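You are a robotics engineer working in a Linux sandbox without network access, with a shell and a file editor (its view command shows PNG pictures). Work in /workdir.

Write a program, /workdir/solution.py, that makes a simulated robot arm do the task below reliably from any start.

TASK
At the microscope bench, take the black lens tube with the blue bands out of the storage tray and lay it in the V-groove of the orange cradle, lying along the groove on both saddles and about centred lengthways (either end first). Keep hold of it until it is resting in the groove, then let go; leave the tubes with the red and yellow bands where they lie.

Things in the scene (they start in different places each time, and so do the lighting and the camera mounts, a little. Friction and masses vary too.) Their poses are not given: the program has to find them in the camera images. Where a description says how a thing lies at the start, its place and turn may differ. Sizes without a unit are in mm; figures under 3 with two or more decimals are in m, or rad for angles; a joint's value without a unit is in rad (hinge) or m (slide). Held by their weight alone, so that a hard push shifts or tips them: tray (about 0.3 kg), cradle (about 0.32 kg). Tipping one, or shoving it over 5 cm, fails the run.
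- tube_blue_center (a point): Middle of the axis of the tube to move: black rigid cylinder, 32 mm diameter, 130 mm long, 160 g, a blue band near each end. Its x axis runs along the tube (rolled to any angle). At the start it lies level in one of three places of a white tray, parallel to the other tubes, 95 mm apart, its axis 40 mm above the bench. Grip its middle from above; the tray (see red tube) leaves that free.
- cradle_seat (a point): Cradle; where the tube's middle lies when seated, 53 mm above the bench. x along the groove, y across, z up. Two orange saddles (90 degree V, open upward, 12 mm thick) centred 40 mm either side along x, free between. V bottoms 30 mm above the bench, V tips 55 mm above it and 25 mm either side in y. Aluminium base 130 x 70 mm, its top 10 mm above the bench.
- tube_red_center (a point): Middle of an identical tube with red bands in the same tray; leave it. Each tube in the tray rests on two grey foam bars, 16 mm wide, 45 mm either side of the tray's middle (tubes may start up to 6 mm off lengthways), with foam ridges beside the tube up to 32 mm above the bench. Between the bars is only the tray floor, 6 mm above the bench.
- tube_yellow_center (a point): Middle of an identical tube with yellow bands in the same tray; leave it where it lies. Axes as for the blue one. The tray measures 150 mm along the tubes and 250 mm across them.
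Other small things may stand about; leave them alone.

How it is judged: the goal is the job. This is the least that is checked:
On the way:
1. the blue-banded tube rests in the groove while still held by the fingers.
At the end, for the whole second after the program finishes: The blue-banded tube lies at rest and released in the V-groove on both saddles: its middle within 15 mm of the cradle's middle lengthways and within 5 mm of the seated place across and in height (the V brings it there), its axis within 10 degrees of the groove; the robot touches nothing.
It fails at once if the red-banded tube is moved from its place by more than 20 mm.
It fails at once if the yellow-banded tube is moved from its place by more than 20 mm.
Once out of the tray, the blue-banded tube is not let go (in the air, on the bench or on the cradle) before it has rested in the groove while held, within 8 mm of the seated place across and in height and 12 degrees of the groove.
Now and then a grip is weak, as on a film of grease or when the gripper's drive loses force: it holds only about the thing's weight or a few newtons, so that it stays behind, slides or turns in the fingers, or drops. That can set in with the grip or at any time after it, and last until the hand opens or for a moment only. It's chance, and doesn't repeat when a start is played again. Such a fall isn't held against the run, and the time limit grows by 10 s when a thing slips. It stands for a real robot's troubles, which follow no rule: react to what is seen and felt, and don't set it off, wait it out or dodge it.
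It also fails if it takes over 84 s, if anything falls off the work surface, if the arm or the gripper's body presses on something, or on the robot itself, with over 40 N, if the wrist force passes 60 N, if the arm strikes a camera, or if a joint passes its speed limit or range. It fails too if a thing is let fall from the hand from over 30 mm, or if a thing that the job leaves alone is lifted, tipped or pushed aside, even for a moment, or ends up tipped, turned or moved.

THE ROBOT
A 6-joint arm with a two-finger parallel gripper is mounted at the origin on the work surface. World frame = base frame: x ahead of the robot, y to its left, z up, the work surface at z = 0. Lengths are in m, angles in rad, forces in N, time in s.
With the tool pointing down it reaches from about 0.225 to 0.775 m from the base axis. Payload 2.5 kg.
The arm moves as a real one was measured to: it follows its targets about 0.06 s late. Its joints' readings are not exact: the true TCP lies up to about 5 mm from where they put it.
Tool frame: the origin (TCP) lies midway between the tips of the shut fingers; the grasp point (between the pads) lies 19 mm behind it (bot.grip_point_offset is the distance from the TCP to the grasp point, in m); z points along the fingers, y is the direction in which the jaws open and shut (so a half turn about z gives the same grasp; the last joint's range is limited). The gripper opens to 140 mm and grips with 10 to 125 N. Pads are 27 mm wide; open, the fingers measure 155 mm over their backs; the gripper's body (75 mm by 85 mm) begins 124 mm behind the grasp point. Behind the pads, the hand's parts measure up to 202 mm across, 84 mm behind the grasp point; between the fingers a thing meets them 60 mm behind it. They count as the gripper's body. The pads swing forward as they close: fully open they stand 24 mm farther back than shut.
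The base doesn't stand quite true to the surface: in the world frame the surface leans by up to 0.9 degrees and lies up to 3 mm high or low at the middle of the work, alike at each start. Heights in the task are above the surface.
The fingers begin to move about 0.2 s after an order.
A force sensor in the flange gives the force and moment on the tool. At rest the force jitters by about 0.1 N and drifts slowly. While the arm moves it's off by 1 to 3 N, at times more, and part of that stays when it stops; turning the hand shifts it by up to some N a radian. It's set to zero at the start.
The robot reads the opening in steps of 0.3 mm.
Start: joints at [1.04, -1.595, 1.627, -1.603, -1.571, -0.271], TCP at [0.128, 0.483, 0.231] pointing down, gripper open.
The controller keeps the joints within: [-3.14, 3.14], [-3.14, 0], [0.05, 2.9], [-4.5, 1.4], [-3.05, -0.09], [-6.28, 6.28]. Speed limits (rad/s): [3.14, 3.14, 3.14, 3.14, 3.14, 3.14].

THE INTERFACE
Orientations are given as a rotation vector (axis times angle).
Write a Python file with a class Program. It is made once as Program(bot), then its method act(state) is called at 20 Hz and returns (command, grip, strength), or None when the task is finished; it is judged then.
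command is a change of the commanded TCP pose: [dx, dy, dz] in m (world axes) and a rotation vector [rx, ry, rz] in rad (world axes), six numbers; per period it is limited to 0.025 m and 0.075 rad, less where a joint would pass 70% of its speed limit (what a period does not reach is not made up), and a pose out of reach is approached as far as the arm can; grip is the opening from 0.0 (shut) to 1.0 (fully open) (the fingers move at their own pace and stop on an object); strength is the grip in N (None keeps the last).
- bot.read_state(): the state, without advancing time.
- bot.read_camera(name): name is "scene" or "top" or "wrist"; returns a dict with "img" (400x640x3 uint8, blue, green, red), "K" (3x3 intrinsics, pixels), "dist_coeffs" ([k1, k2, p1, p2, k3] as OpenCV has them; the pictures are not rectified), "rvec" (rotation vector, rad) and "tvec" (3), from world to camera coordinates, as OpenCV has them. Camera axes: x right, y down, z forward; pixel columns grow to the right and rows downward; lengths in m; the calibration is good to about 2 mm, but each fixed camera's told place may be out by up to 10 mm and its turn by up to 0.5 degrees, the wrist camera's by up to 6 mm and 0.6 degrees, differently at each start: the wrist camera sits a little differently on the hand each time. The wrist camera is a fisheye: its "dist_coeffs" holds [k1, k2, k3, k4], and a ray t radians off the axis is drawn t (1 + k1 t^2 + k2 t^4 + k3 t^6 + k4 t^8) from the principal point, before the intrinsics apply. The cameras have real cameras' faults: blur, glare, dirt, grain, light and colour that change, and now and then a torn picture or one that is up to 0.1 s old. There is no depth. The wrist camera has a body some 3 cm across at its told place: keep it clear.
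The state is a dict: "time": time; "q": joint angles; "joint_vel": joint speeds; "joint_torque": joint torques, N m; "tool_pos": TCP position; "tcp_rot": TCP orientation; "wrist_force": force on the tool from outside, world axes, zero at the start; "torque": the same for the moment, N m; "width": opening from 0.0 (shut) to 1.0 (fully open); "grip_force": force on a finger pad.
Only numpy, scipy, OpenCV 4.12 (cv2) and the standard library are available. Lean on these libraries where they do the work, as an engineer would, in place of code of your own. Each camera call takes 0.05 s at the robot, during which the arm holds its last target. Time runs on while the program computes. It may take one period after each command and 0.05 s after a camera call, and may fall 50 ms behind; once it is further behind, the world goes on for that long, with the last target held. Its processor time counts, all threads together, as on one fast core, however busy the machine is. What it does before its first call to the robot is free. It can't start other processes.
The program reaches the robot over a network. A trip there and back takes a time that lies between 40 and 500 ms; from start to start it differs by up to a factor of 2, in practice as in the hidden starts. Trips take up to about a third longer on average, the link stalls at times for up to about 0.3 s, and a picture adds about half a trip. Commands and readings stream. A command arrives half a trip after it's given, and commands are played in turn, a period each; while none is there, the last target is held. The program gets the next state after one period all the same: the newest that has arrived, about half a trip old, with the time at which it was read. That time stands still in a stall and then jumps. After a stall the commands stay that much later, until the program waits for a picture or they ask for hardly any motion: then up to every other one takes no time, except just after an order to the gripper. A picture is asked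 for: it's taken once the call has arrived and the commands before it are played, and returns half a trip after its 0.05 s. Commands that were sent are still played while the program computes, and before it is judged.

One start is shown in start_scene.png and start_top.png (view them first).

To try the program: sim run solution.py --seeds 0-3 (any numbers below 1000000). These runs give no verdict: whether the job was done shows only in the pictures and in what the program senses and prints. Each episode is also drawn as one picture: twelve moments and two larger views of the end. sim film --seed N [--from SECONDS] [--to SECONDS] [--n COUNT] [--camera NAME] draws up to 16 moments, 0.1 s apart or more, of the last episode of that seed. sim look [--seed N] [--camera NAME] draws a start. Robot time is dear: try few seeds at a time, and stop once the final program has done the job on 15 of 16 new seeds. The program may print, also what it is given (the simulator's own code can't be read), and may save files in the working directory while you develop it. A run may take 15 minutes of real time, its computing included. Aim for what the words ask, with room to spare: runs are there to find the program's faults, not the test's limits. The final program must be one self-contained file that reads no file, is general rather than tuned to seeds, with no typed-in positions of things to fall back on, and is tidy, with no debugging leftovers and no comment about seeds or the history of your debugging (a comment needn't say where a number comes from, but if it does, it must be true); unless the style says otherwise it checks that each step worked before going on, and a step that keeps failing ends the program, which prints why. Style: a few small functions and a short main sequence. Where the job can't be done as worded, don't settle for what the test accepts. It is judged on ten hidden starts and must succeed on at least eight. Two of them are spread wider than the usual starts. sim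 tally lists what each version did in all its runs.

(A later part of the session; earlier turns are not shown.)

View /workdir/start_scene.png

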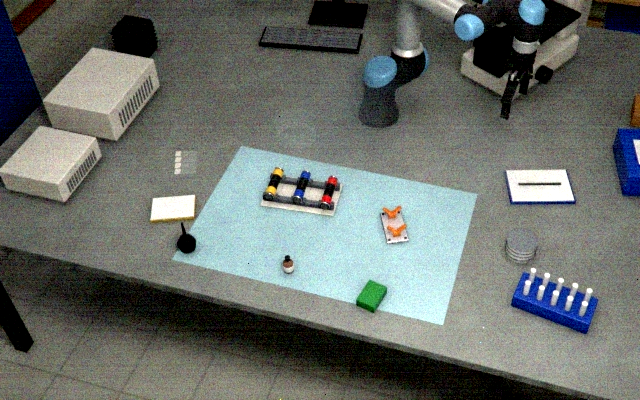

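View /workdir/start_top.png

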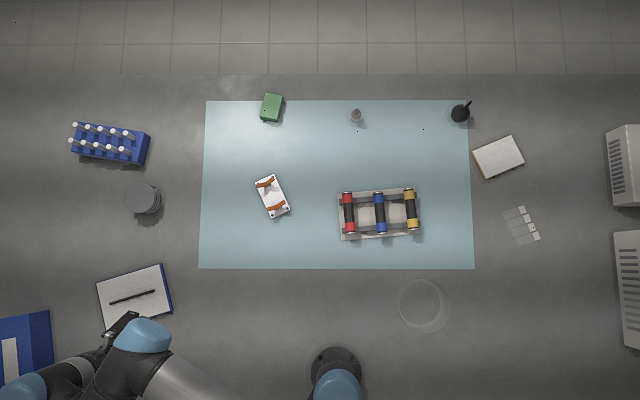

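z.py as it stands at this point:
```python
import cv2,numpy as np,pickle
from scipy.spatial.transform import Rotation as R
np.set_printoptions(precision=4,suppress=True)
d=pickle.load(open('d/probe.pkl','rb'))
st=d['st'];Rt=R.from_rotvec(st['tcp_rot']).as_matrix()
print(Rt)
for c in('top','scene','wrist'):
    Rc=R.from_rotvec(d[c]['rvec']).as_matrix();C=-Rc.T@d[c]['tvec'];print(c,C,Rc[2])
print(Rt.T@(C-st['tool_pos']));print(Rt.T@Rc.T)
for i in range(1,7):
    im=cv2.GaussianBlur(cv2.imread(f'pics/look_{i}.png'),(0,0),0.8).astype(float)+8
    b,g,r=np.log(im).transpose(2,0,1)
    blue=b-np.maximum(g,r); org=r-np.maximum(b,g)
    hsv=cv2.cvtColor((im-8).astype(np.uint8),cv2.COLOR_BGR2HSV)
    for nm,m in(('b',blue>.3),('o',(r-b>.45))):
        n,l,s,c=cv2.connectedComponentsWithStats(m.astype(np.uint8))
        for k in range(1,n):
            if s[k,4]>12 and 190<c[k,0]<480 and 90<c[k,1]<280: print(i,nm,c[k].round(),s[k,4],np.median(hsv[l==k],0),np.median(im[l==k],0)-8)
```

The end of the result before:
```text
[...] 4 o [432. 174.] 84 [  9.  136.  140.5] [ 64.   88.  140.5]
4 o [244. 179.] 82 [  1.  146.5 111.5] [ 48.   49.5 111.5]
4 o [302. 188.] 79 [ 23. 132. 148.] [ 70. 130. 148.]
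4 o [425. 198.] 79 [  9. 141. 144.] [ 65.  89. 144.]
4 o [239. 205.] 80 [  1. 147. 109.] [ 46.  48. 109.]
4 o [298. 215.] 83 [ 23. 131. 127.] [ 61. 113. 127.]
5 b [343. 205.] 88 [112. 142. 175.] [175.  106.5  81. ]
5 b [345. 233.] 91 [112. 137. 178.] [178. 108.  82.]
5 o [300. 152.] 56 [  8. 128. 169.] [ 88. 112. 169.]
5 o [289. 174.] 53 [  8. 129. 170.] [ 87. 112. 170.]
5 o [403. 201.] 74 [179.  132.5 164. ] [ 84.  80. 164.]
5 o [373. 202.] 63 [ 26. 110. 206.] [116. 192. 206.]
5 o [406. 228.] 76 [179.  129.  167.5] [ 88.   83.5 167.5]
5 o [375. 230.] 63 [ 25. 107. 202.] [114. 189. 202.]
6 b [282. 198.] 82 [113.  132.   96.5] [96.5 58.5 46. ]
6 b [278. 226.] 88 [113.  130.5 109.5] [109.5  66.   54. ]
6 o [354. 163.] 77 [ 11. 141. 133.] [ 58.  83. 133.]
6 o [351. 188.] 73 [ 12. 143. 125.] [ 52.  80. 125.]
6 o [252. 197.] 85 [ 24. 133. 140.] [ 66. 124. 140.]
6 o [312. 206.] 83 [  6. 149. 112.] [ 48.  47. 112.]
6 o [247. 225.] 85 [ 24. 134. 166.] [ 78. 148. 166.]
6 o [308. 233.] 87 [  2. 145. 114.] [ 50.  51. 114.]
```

```bash
cd /workdir; cat > probe2.py <<'E'
import numpy as np,pickle,cv2,itertools
from scipy.spatial.transform import Rotation as R
def down(yaw): return R.from_euler('z',yaw)*R.from_euler('x',np.pi)
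def pair(cam,kind):
    im=cv2.GaussianBlur(cam['img'],(0,0),.8);h,s,v=cv2.split(cv2.cvtColor(im,cv2.COLOR_BGR2HSV))
    m=(s>90)&(v>40)&(((h>105)&(h<125)) if kind=='b' else ((h>=6)&(h<17)))
    n,l,st,c=cv2.connectedComponentsWithStats(m.astype(np.uint8))
    c=c[(st[:,4]>25)&(st[:,4]<150)]
    u=cv2.undistortPoints(c[:,None],cam['K'],cam['dist_coeffs'])[:,0]
    Rc=R.from_rotvec(cam['rvec']);C=-Rc.inv().apply(cam['tvec']);d=Rc.inv().apply(np.c_[u,np.ones(len(u))])
    P=C+d*((0.048-C[2])/d[:,2])[:,None]
    P=P[(abs(P[:,1])<.45)&(P[:,0]>.25)]
    a,b=min(itertools.combinations(P,2),key=lambda ab:abs(np.linalg.norm(ab[0]-ab[1])-(.088 if kind=='b' else .08)))
    print(kind,a,b,np.linalg.norm(a-b))
    y=np.arctan2(*(a-b)[1::-1]); return (a+b)/2,(y+np.pi/2)%np.pi-np.pi/2
class Program:
    def __init__(s,bot):
        s.bot=bot; s.st=bot.read_state(); s.p=np.array(s.st['tool_pos']); m=R.from_rotvec(s.st['tcp_rot']).as_matrix(); s.yaw=np.arctan2(m[1,0],m[0,0])
        s.g=0.5; s.log=[]; s.tr=[]; s.gen=s.main()
    def act(s,st):
        s.st=st; s.tr.append((dict(st),s.p.copy(),s.yaw)); c=next(s.gen,None)
        return None if c is None else (c,s.g,40)
    def move(s,p,yaw,v=.35):
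        d=np.array(p)-s.p;dy=yaw-s.yaw
        n=int(max(np.linalg.norm(d)/v*1.57,abs(dy)/1.35*1.57,.4)*20)+1
        for f in np.diff((1-np.cos(np.linspace(0,np.pi,n+1)))/2):
            s.p=s.p+d*f;s.yaw+=dy*f
            yield np.r_[d*f,0,0,dy*f]
    def wait(s,t):
        for _ in range(int(t*20)): yield np.zeros(6)
    def look(s,tag,c='wrist'):
        yield from s.wait(.3)
        cam=s.bot.read_camera(c); s.log.append((tag,c,cam,s.bot.read_state(),s.p.copy(),s.yaw)); return cam
    def main(s):
        cam=yield from s.look('top','top')
        t,ty=pair(cam,'b');c,cy=pair(cam,'o')
        for nm,p,y in(('c',c,cy),('t',t,ty)):
            y=y+np.pi*np.round((s.yaw-y)/np.pi); sg=-1 if y>0 else 1
            for z,dy in((.16,0),(.11,0),(.11,.5),(.11,1),(.16,1)):
                yield from s.move([p[0],p[1],z],y+sg*dy*np.pi); yield from s.look(nm)
        yield from s.move([p[0],p[1],.07],s.yaw); yield from s.look(nm)
        yield from s.look('top','top');yield from s.look('scene','scene')
        pickle.dump((s.log,s.tr),open('d/v_%d.pkl'%int(t[0]*1e4),'wb'))
E
sim run probe2.py --seeds 1-3; ls d
```

```text
seed 1: ran (28.32 s)
  peaks (forces smoothed over 0.04 s; joint_speed as a share of its limit): {'wrist_N': 2.49, 'joint_speed': 0.42}
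  printed:
    b [ 0.66165685 -0.19764329  0.048     ] [ 0.59610538 -0.25234493  0.048     ] 0.08537718128575514
    o [0.45790591 0.21208888 0.048     ] [0.37906043 0.21844461 0.048     ] 0.0791012351050841
seed 2: ran (27.37 s)
  peaks (forces smoothed over 0.04 s; joint_speed as a share of its limit): {'wrist_N': 2.5, 'joint_speed': 0.48}
  printed:
    b [0.65184328 0.17238203 0.048     ] [0.56877305 0.19716391 0.048     ] 0.08668797233008955
    o [ 0.60033484 -0.15199741  0.048     ] [ 0.52836868 -0.11875843  0.048     ] 0.07927141447960259
seed 3: ran (28.09 s)
  peaks (forces smoothed over 0.04 s; joint_speed as a share of its limit): {'wrist_N': 2.48, 'joint_speed': 0.53}
  printed:
    b [ 0.45254494 -0.26507079  0.048     ] [ 0.36628546 -0.25634576  0.048     ] 0.08669961712082097
    o [0.59367925 0.17946535 0.048     ] [0.51846798 0.2053963  0.048     ] 0.0795559544984698
seed 1 drawn, picture: /workdir/pics/film_4_1.png
seed 2 drawn, picture: /workdir/pics/film_4_2.png
seed 3 drawn, picture: /workdir/pics/film_4_3.png
3 run
probe.pkl
v_4094.pkl
v_6103.pkl
v_6288.pkl
```

```bash
cd /workdir; cat > z.py <<'E'
import cv2,numpy as np,pickle
L=[pickle.load(open(f'd/v_{k}.pkl','rb'))[0] for k in (6288,6103,4094)]
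cv2.imwrite('m.png',np.vstack([np.hstack([l[i][2]['img'] for l in L]) for i in (2,4,7,11)]))
cv2.imwrite('m2.png',np.vstack([np.hstack([cv2.resize(l[i][2]['img'][110:320,215:425],None,fx=3,fy=3,interpolation=cv2.INTER_CUBIC) for l in L]) for i in (2,3,7)]))
E
python3 z.py
```

View /workdir/m.png

View /workdir/m2.png

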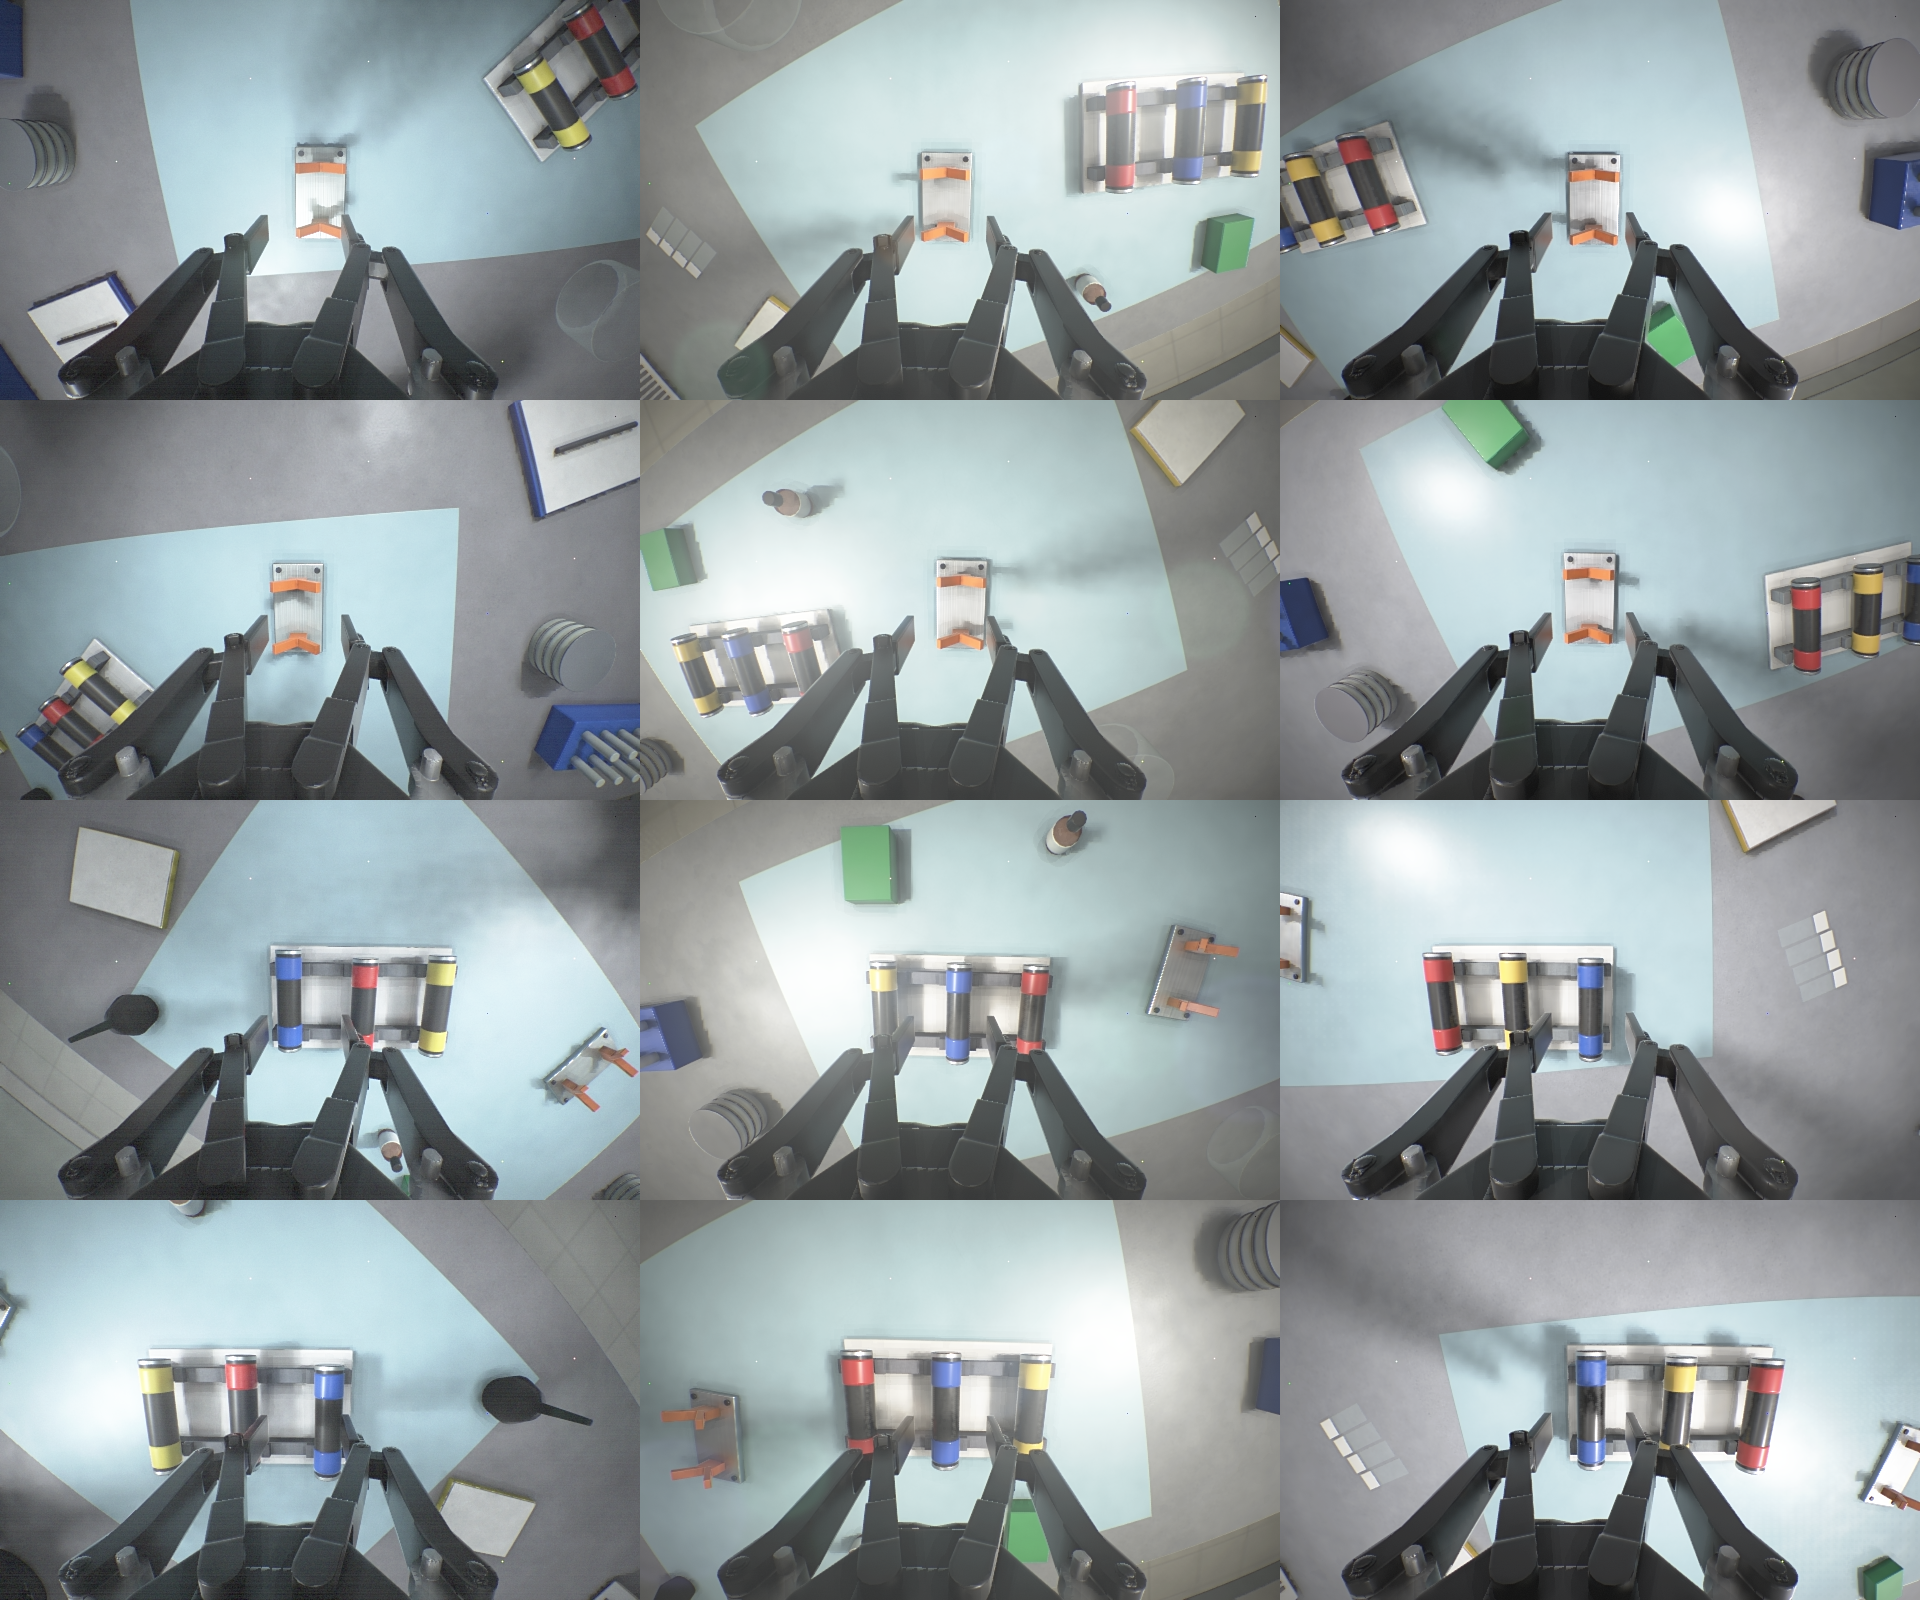

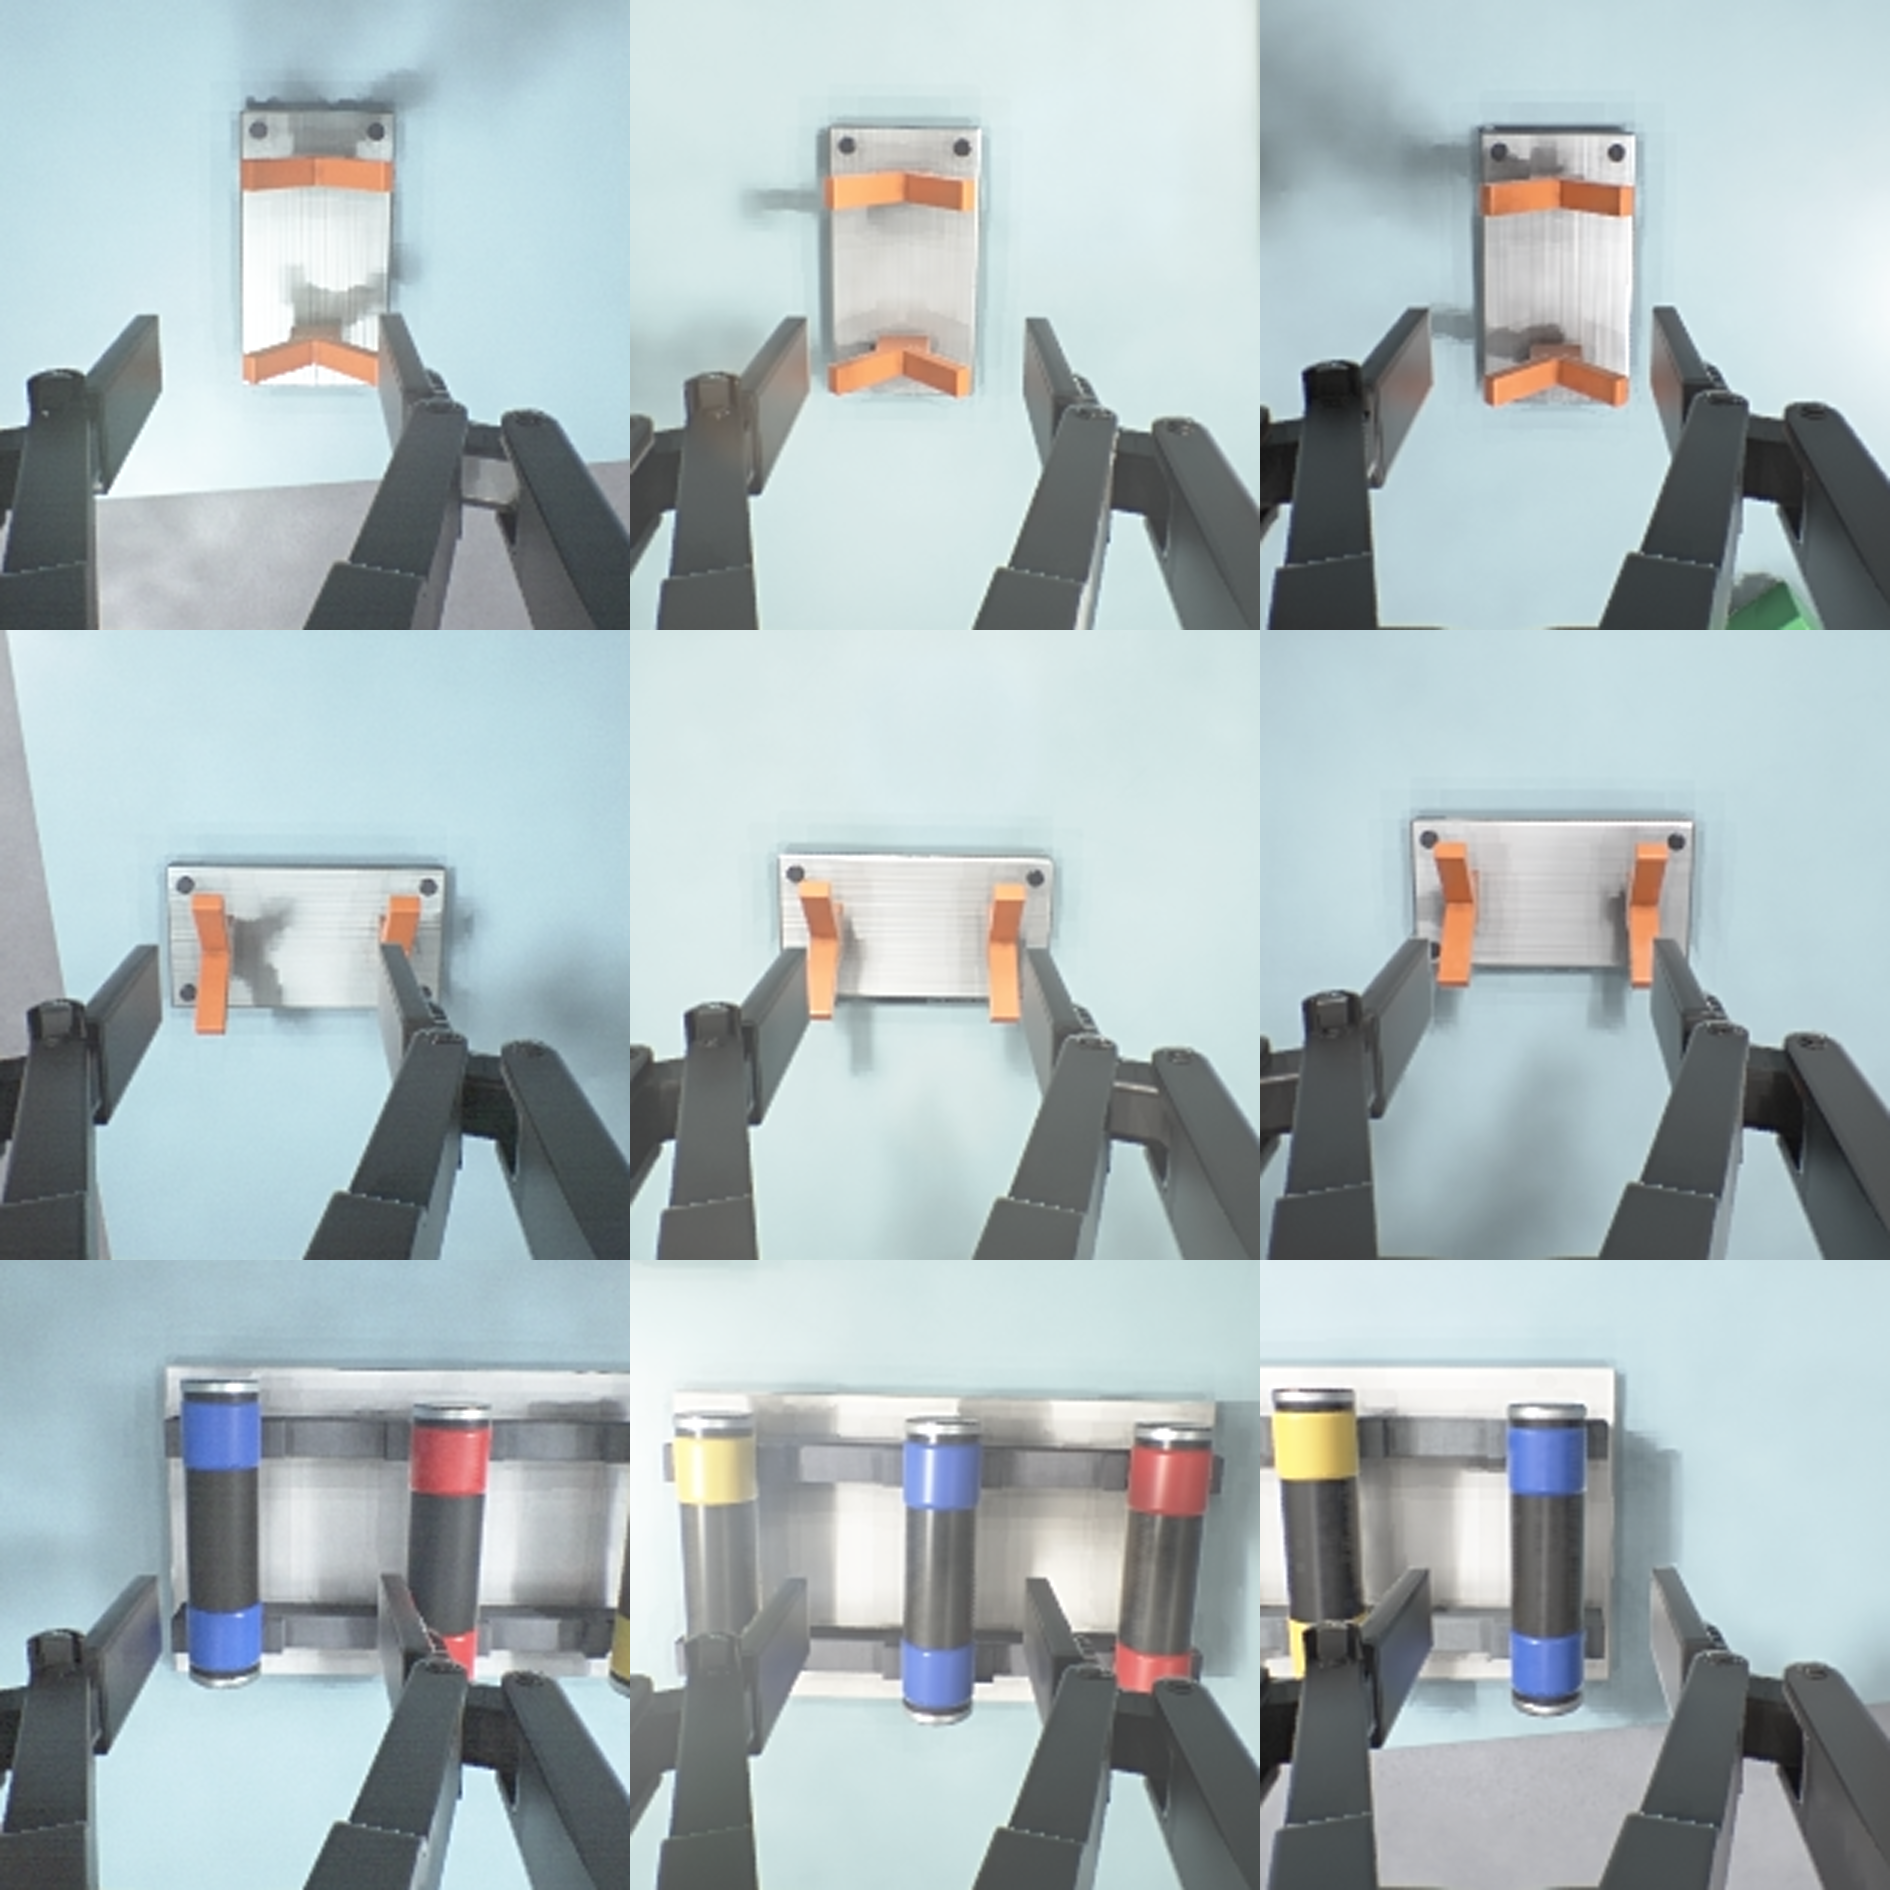

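```bash
cd /workdir; cat > vis.py <<'E'
import itertools
import cv2
import numpy as np
from scipy.optimize import least_squares
from scipy.spatial.transform import Rotation as R
G=dict(b0=.029,b1=.057,br=.0165,t=.0057,pw=.012,pz=.010)
ANG=np.linspace(0,2*np.pi,16,endpoint=False)
DIRS=np.c_[np.cos(ANG),np.sin(ANG)]
class View:
    def __init__(s,cam,fish):
        s.img=cam['img'];s.K=np.array(cam['K']);s.D=np.array(cam['dist_coeffs']);s.fish=fish
        s.R=R.from_rotvec(cam['rvec']).inv().as_matrix();s.C=-s.R@cam['tvec']
    def norm(s,px):
        f=cv2.fisheye.undistortPoints if s.fish else cv2.undistortPoints
        return f(np.asarray(px,float).reshape(-1,1,2),s.K,s.D)[:,0]
    def pose(s,m):
        return s.R@cv2.Rodrigues(m[3:])[0],s.C+s.R@m[:3]
def blobs(v,kind):
    w=(1,-1.6,.6) if kind=='t' else (0,-1,1)
    sc=cv2.GaussianBlur(v.img.astype(np.float32)@np.float32(w),(0,0),.8)
    n,lab,st,_=cv2.connectedComponentsWithStats((sc>16).astype(np.uint8))
    out=[]
    for k in np.flatnonzero((st[:,4]>25)&(st[:,4]<4000)):
        x,y,ww,h=st[k,:4];x0,y0=max(x-3,0),max(y-3,0);win=np.s_[y0:y+h+3,x0:x+ww+3]
        m=lab[win]==k
        lev=.5*np.percentile(sc[win][m],75)
        p=sc[win]*cv2.dilate(m.astype(np.uint8),np.ones((5,5)))
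        big=cv2.resize(p,None,fx=4,fy=4,interpolation=cv2.INTER_LINEAR)>lev
        c=max(cv2.findContours(big.astype(np.uint8),cv2.RETR_EXTERNAL,cv2.CHAIN_APPROX_NONE)[0],key=cv2.contourArea)[:,0]
        px=(c+.5)/4-.5+(x0,y0)
        out.append((v.norm(px),px,lev))
    return out
def parts(kind,p,eye):
    Ro=R.from_euler('ZY',p[3:5]).as_matrix()
    if kind=='t':
        e=Ro.T@(eye-p[:3]);a=np.arctan2(e[2],e[1])+np.linspace(-1,1,13)*np.arccos(G['br']/np.hypot(e[1],e[2]))
        one=np.array([[x,G['br']*np.cos(t),G['br']*np.sin(t)] for x in(G['b0'],G['b1']) for t in a])
    else:
        one=np.array([[x,s*y,z-.053] for x in(.034,.046) for s in(-1,1) for y,z in((.025,.055),(.025+G['t'],.055-G['t']),(G['pw'],G['pz']))])
    return [q@Ro.T+p[:3] for q in(one,one*(-1,1,1))]
def res(kind,p,v,pair,m):
    Rc,C=v.pose(m);r=[]
    for P,o in zip(parts(kind,p,C),pair):
        q=(P-C)@Rc;u=q[:,:2]/q[:,2:]
        r.append(((u@DIRS.T).max(0)-(o[0]@DIRS.T).max(0))*v.K[0,0])
    return np.concatenate(r)
def find(v,kind,z,m=np.zeros(6),ref=None):
    B=blobs(v,kind);Rc,C=v.pose(m);P=[]
    for b in B:
        d=Rc@np.r_[b[0].mean(0),1];P.append(C+d*(z+(.008 if kind=='t' else -.01)-C[2])/d[2])
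    out=[]
    for i,j in itertools.combinations(range(len(B)),2):
        d=P[i]-P[j]
        if abs(np.linalg.norm(d)-.083)>.015: continue
        if ref is not None and d[0]*np.cos(ref)+d[1]*np.sin(ref)<0: i,j,d=j,i,-d
        p0=np.r_[(P[i]+P[j])[:2]/2,z,np.arctan2(d[1],d[0]),0]
        f=least_squares(lambda x:np.r_[res(kind,np.r_[x,0],v,(B[i],B[j]),m),(x[2]-z)/.01],p0[:4],x_scale=[1,1,1,10],loss='soft_l1')
        out.append((np.sqrt(np.mean(f.fun**2)),np.r_[f.x,0],(B[i],B[j])))
    return sorted(out,key=lambda o:o[0])
E
cat > z.py <<'E'
from vis import *
import pickle,time
np.set_printoptions(precision=2,suppress=True,linewidth=200)
Z=dict(t=.04,c=.053);S=np.array([1e3,1e3,1e3,57.3,57.3])
ALL=[]
for k in (6288,6103,4094):
    L=pickle.load(open(f'd/v_{k}.pkl','rb'))[0];ref={};obs=[];P={}
    for tag,c,cam,st,p,yaw in L:
        v=View(cam,c=='wrist')
        if c=='wrist':
            Rt=R.from_rotvec(st['tcp_rot']).as_matrix()
        for kind in ('tc' if c!='wrist' else tag):
            t0=time.time();o=find(v,kind,Z[kind],ref=ref.get(kind))
            print(k,c,kind,[round(x[0],2) for x in o],o[0][1]*S if o else None,[round(b[2]) for b in o[0][2]] if o else '',round(time.time()-t0,2),(Rt.T@(v.C-st['tool_pos'])*1e3,(st['tool_pos']-p)*1e3) if c=='wrist' else '')
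            if o: ref.setdefault(kind,o[0][1][3]);P.setdefault(kind,o[0][1])
            if o and c=='wrist' and o[0][0]<1.5: obs.append((kind,v,o[0][2]))
    ALL.append((obs,P))
def f(x):
    G.update(zip(G,x[:6]));r=[]
    for i,(obs,P) in enumerate(ALL):
        y=x[6+14*i:20+14*i];p=dict(t=np.r_[y[6:10],0],c=np.r_[y[10:14],0])
        r+=[res(k,p[k],v,b,y[:6]) for k,v,b in obs]+[y[:6]/np.repeat([.003,.005],3)]
    return np.concatenate(r)
x0=np.r_[list(G.values()),np.concatenate([np.r_[np.zeros(6),P['t'][:4],P['c'][:4]] for o,P in ALL])]
s=least_squares(f,x0,loss='soft_l1',f_scale=.5,x_scale='jac');print(G,s.fun.std());print(s.x[6:].reshape(3,14)*1e3)
f(s.x)
for i,(obs,P) in enumerate(ALL):
    y=s.x[6+14*i:20+14*i];p=dict(t=np.r_[y[6:10],0],c=np.r_[y[10:14],0])
    for k,v,b in obs:
        o=find(v,k,Z[k],y[:6],p[k][3])[0];print(i,k,round(o[0],2),(o[1]-p[k])*S)
E
python3 z.py
```

```text
6288 top t [np.float64(0.94), np.float64(0.94), np.float64(1.29), np.float64(1.36), np.float64(18.47)] [ 581.62 -150.52   22.92   39.45    0.  ] [26, 25] 0.06 
6288 top c [np.float64(0.85), np.float64(3.05)] [420.69 219.95  30.39  -5.59   0.  ] [25, 27] 0.01 
6288 wrist c [np.float64(1.32), np.float64(8.53)] [422.53 204.03  45.02  -4.59   0.  ] [36, 32] 0.02 (array([  74.35,    9.99, -224.15]), array([ 0.01, -0.  ,  0.  ]))
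6288 wrist c [np.float64(1.94), np.float64(10.44)] [422.26 204.93  44.26  -5.79   0.  ] [34, 31] 0.04 (array([  74.35,    9.98, -224.12]), array([ 0., -0., -0.]))
6288 wrist c [np.float64(9.92)] [422.11 193.16  43.78  -4.15   0.  ] [37, 39] 0.01 (array([  74.35,    9.98, -224.16]), array([ 0.,  0., -0.]))
6288 wrist c [np.float64(0.93), np.float64(8.95)] [434.43 192.97  46.19  -5.06   0.  ] [40, 42] 0.02 (array([  74.35,    9.98, -224.16]), array([ 0.  , -0.  , -0.01]))
6288 wrist c [np.float64(0.95), np.float64(6.05)] [435.11 192.62  44.28  -4.72   0.  ] [39, 39] 0.02 (array([  74.35,    9.98, -224.17]), array([ 0., -0., -0.]))
6288 wrist t [np.float64(1.49), np.float64(2.88), np.float64(3.64), np.float64(4.28)] [ 647.57 -248.71   24.56   39.15    0.  ] [32, 30] 0.03 (array([  74.35,    9.98, -224.16]), array([-0.  , -0.  , -0.01]))
6288 wrist t [np.float64(1.66), np.float64(3.2), np.float64(5.35), np.float64(5.39), np.float64(7.71)] [ 647.46 -248.47   26.37   39.25    0.  ] [32, 31] 0.06 (array([  74.35,    9.98, -224.16]), array([ 0.  ,  0.01, -0.01]))
6288 wrist t [np.float64(1.9), np.float64(2.62), np.float64(3.73), np.float64(4.3)] [ 583.33 -174.88   29.12   39.53    0.  ] [35, 30] 0.03 (array([  74.34,    9.97, -224.17]), array([ 0.  ,  0.01, -0.01]))
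6288 wrist t [np.float64(1.71), np.float64(3.25), np.float64(7.88)] [ 629.34 -249.58   27.14   39.63    0.  ] [30, 29] 0.03 (array([  74.35,    9.97, -224.15]), array([ 0.01, -0.01,  0.  ]))
6288 wrist t [np.float64(1.48), np.float64(2.81), np.float64(4.39), np.float64(4.67), np.float64(5.47), np.float64(10.33), np.float64(13.57)] [ 629.51 -249.89   25.73   39.3     0.  ] [29, 30] 0.09 (array([  74.34,    9.98, -224.17]), array([ 0.  ,  0.01, -0.  ]))
6288 wrist t [np.float64(2.08), np.float64(3.73)] [ 629.89 -249.12   28.52   39.4     0.  ] [30, 29] 0.02 (array([  74.35,    9.99, -224.14]), array([ 0.,  0., -0.]))
6288 top t [np.float64(0.98), np.float64(1.9), np.float64(20.05)] [ 581.42 -150.21   23.52   39.68    0.  ] [26, 24] 0.05 
6288 top c [np.float64(0.88), np.float64(3.19)] [420.83 220.56  29.    -5.27   0.  ] [33, 33] 0.01 
6288 scene t [np.float64(1.61), np.float64(2.16), np.float64(2.53), np.float64(2.9)] [ 587.65 -162.24   26.39   37.45    0.  ] [36, 34] 0.08 
6288 scene c [np.float64(1.86), np.float64(4.71)] [363.42 194.12 -26.17  -7.11   0.  ] [30, 33] 0.02 
6103 top t [np.float64(1.19), np.float64(1.23), np.float64(1.53), np.float64(1.76), np.float64(5.28), np.float64(14.77)] [586.82  98.02  21.67 -18.39   0.  ] [19, 18] 0.05 
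6103 top c [np.float64(0.54), np.float64(3.18), np.float64(3.26)] [ 568.61 -137.35   44.06  -25.72    0.  ] [21, 24] 0.02 
6103 wrist c [np.float64(0.88), np.float64(7.47)] [ 562.88 -145.57   39.31  -25.39    0.  ] [33, 34] 0.02 (array([  74.34,    9.98, -224.16]), array([0.01, 0.  , 0.  ]))
6103 wrist c [np.float64(0.82), np.float64(9.28), np.float64(13.64), np.float64(17.14)] [ 562.51 -144.79   42.03  -25.46    0.  ] [34, 33] 0.05 (array([  74.34,    9.99, -224.16]), array([ 0., -0., -0.]))
6103 wrist c [np.float64(1.23), np.float64(11.49)] [ 553.74 -149.28   42.31  -25.97    0.  ] [32, 30] 0.02 (array([  74.34,    9.99, -224.16]), array([0.01, 0.  , 0.  ]))
6103 wrist c [np.float64(1.22), np.float64(12.72)] [ 547.73 -140.     41.08  -25.85    0.  ] [34, 32] 0.02 (array([  74.35,    9.99, -224.16]), array([0., 0., 0.]))
6103 wrist c [np.float64(1.22)] [ 547.74 -140.57   39.62  -25.71    0.  ] [32, 32] 0.01 (array([  74.34,    9.99, -224.17]), array([ 0.01, -0.  ,  0.  ]))
6103 wrist t [np.float64(1.77), np.float64(1.88), np.float64(2.77), np.float64(2.91)] [562.61  88.    27.15 -17.77   0.  ] [25, 28] 0.04 (array([  74.34,    9.98, -224.17]), array([ 0.  ,  0.01, -0.01]))
6103 wrist t [np.float64(2.22), np.float64(3.04), np.float64(3.2), np.float64(4.54)] [592.29 183.22  25.02 -17.59   0.  ] [26, 28] 0.05 (array([  74.35,    9.99, -224.16]), array([ 0.01,  0.01, -0.  ]))
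6103 wrist t [np.float64(1.98), np.float64(2.09), np.float64(3.07), np.float64(3.32)] [567.76  78.23  26.08 -17.18   0.  ] [31, 29] 0.04 (array([  74.34,    9.99, -224.17]), array([ 0.  ,  0.  , -0.01]))
6103 wrist t [np.float64(2.14), np.float64(2.38), np.float64(3.17), np.float64(4.16)] [610.98 178.86  24.85 -17.76   0.  ] [29, 27] 0.03 (array([  74.34,    9.98, -224.17]), array([ 0.  ,  0.  , -0.01]))
6103 wrist t [np.float64(1.83), np.float64(1.94), np.float64(2.89), np.float64(3.1)] [580.09  84.31  24.6  -18.26   0.  ] [26, 30] 0.04 (array([  74.34,    9.98, -224.18]), array([ 0.01,  0.  , -0.01]))
6103 wrist t [np.float64(2.78), np.float64(3.68), np.float64(4.6), np.float64(6.61)] [611.1  179.12  25.85 -18.03   0.  ] [30, 29] 0.04 (array([  74.34,    9.98, -224.15]), array([ 0.01, -0.  , -0.01]))
6103 top t [np.float64(2.36), np.float64(19.13)] [ 778.9   763.12  -11.83 -104.58    0.  ] [14, 14] 0.03 
6103 top c [np.float64(0.49)] [ 568.59 -137.37   45.06  -25.71    0.  ] [19, 21] 0.0 
6103 scene t [np.float64(1.47), np.float64(1.66), np.float64(1.78), np.float64(2.15)] [562.43 112.23  26.12 -17.3    0.  ] [41, 43] 0.03 
6103 scene c [np.float64(1.28), np.float64(3.89)] [ 543.45 -124.43   25.73  -28.31    0.  ] [34, 30] 0.01 
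4094 top t [np.float64(0.97), np.float64(1.08), np.float64(2.27), np.float64(18.15)] [ 410.16 -265.17   25.18   -5.54    0.  ] [17, 17] 0.04 
4094 top c [np.float64(0.79), np.float64(3.19), np.float64(3.19), np.float64(3.73), np.float64(3.85)] [560.84 196.02  36.97 -19.94   0.  ] [25, 24] 0.02 
4094 wrist c [np.float64(1.2), np.float64(6.98), np.float64(7.49), np.float64(8.24), np.float64(9.11)] [561.79 192.47  45.55 -19.31   0.  ] [37, 40] 0.05 (array([  74.34,    9.98, -224.15]), array([ 0.01, -0.01, -0.  ]))
4094 wrist c [np.float64(1.69), np.float64(8.62), np.float64(9.17), np.float64(9.8), np.float64(13.75)] [561.88 193.45  46.33 -19.35   0.  ] [38, 40] 0.05 (array([  74.34,    9.98, -224.15]), array([ 0.01, -0.01,  0.  ]))
4094 wrist c [np.float64(1.31)] [556.1  193.83  49.32 -19.3    0.  ] [37, 40] 0.01 (array([  74.35,    9.98, -224.15]), array([ 0.01, -0.01,  0.01]))
4094 wrist c [np.float64(1.09), np.float64(7.9), np.float64(8.74), np.float64(10.21), np.float64(10.24), np.float64(13.08)] [555.61 197.78  48.07 -19.89   0.  ] [40, 38] 0.05 (array([  74.34,    9.97, -224.15]), array([ 0.01, -0.02,  0.01]))
4094 wrist c [np.float64(0.95), np.float64(6.76), np.float64(7.24), np.float64(8.64), np.float64(8.74)] [555.56 197.45  47.18 -19.45   0.  ] [39, 39] 0.04 (array([  74.34,    9.98, -224.16]), array([ 0.01, -0.01,  0.  ]))
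4094 wrist t [np.float64(1.93), np.float64(2.26), np.float64(9.98)] [ 399.23 -255.96   26.71   -6.24    0.  ] [31, 31] 0.02 (array([  74.34,    9.99, -224.16]), array([ 0.01, -0.01, -0.  ]))
4094 wrist t [np.float64(2.24), np.float64(2.63)] [ 399.26 -255.81   27.9    -6.18    0.  ] [31, 32] 0.02 (array([  74.35,    9.98, -224.14]), array([ 0., -0.,  0.]))
4094 wrist t [np.float64(2.14), np.float64(2.68)] [ 402.6  -262.07   28.3    -5.72    0.  ] [30, 32] 0.03 (array([  74.34,    9.98, -224.15]), array([ 0.01, -0.  ,  0.  ]))
4094 wrist t [np.float64(2.04), np.float64(2.12)] [ 410.25 -259.87   27.07   -6.37    0.  ] [28, 30] 0.02 (array([  74.35,    9.98, -224.16]), array([ 0.01, -0.  , -0.01]))
4094 wrist t [np.float64(1.66), np.float64(2.05), np.float64(8.97), np.float64(9.78), np.float64(10.26)] [ 409.59 -260.76   27.02   -6.17    0.  ] [27, 30] 0.07 (array([  74.35,    9.98, -224.16]), array([ 0.01, -0.01, -0.  ]))
4094 wrist t [np.float64(2.34), np.float64(2.64), np.float64(16.76)] [ 410.12 -259.43   29.05   -6.39    0.  ] [29, 30] 0.05 (array([  74.34,    9.98, -224.14]), array([ 0.  , -0.01, -0.  ]))
4094 top t [np.float64(1.04), np.float64(2.16), np.float64(18.09)] [436.57 -73.72  24.64  -5.47   0.  ] [22, 21] 0.03 
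4094 top c [np.float64(0.75), np.float64(3.19), np.float64(3.31), np.float64(3.79), np.float64(3.85)] [560.39 195.57  39.37 -19.96   0.  ] [26, 25] 0.02 
4094 scene t [np.float64(0.88), np.float64(2.11)] [432.96 -72.22  32.62  -5.51   0.  ] [46, 47] 0.02 
4094 scene c [np.float64(3.39)] [358.89 -94.55 -23.58 -16.67   0.  ] [74, 75] 0.01 
{'b0': np.float64(0.03154147216625279), 'b1': np.float64(0.05520912201148881), 'br': np.float64(-0.014578560743738162), 't': np.float64(0.003593653439660921), 'pw': np.float64(0.008709450866539828), 'pz': np.float64(0.017464474378329736)} 0.6265892824533379
[[     4.03     -3.3      -0.32      3.21      1.62      0.06    637.8    -248.2      43.57    686.95    428.28    198.81     51.07    -85.95]
 [    -1.04     -4.39     -0.34      3.08     -0.48      0.12  24724.33  -5412.01 -37185.2   -1252.48    555.56   -142.4      46.53   -449.99]
 [     0.79      0.83      0.17      6.33      0.87      0.02 -24161.74 -29005.13   7469.9  -33267.81    558.37    195.34     53.64   -340.84]]
0 c 0.66 [0.18 0.15 0.91 0.32 0.  ]
0 c 0.52 [-0.19  0.04  0.16 -0.24  0.  ]
0 c 0.43 [ 0.28 -0.21 -0.55  0.04  0.  ]
0 t 0.6 [ 0.2   0.17 -1.09  0.26  0.  ]
0 t 0.68 [ 0.1  -0.01  0.9  -0.26  0.  ]
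1 c 0.44 [ 0.04 -0.61 -1.11  0.28  0.  ]
1 c 0.51 [0.05 0.08 0.36 0.22 0.  ]
1 c 0.77 [ 0.53  0.62  0.58 -0.2   0.  ]
1 c 0.45 [-0.17  0.2   0.11 -0.31  0.  ]
1 c 0.51 [-0.14 -0.35  0.08 -0.06  0.  ]
2 c 0.47 [ 0.64 -0.53 -1.18  0.21  0.  ]
2 c 0.93 [0.21 0.9  1.15 0.2  0.  ]
2 c 0.45 [-0.31  0.16 -0.45 -0.35  0.  ]
2 c 0.38 [-0.14 -0.34 -0.26 -0.02  0.  ]
```

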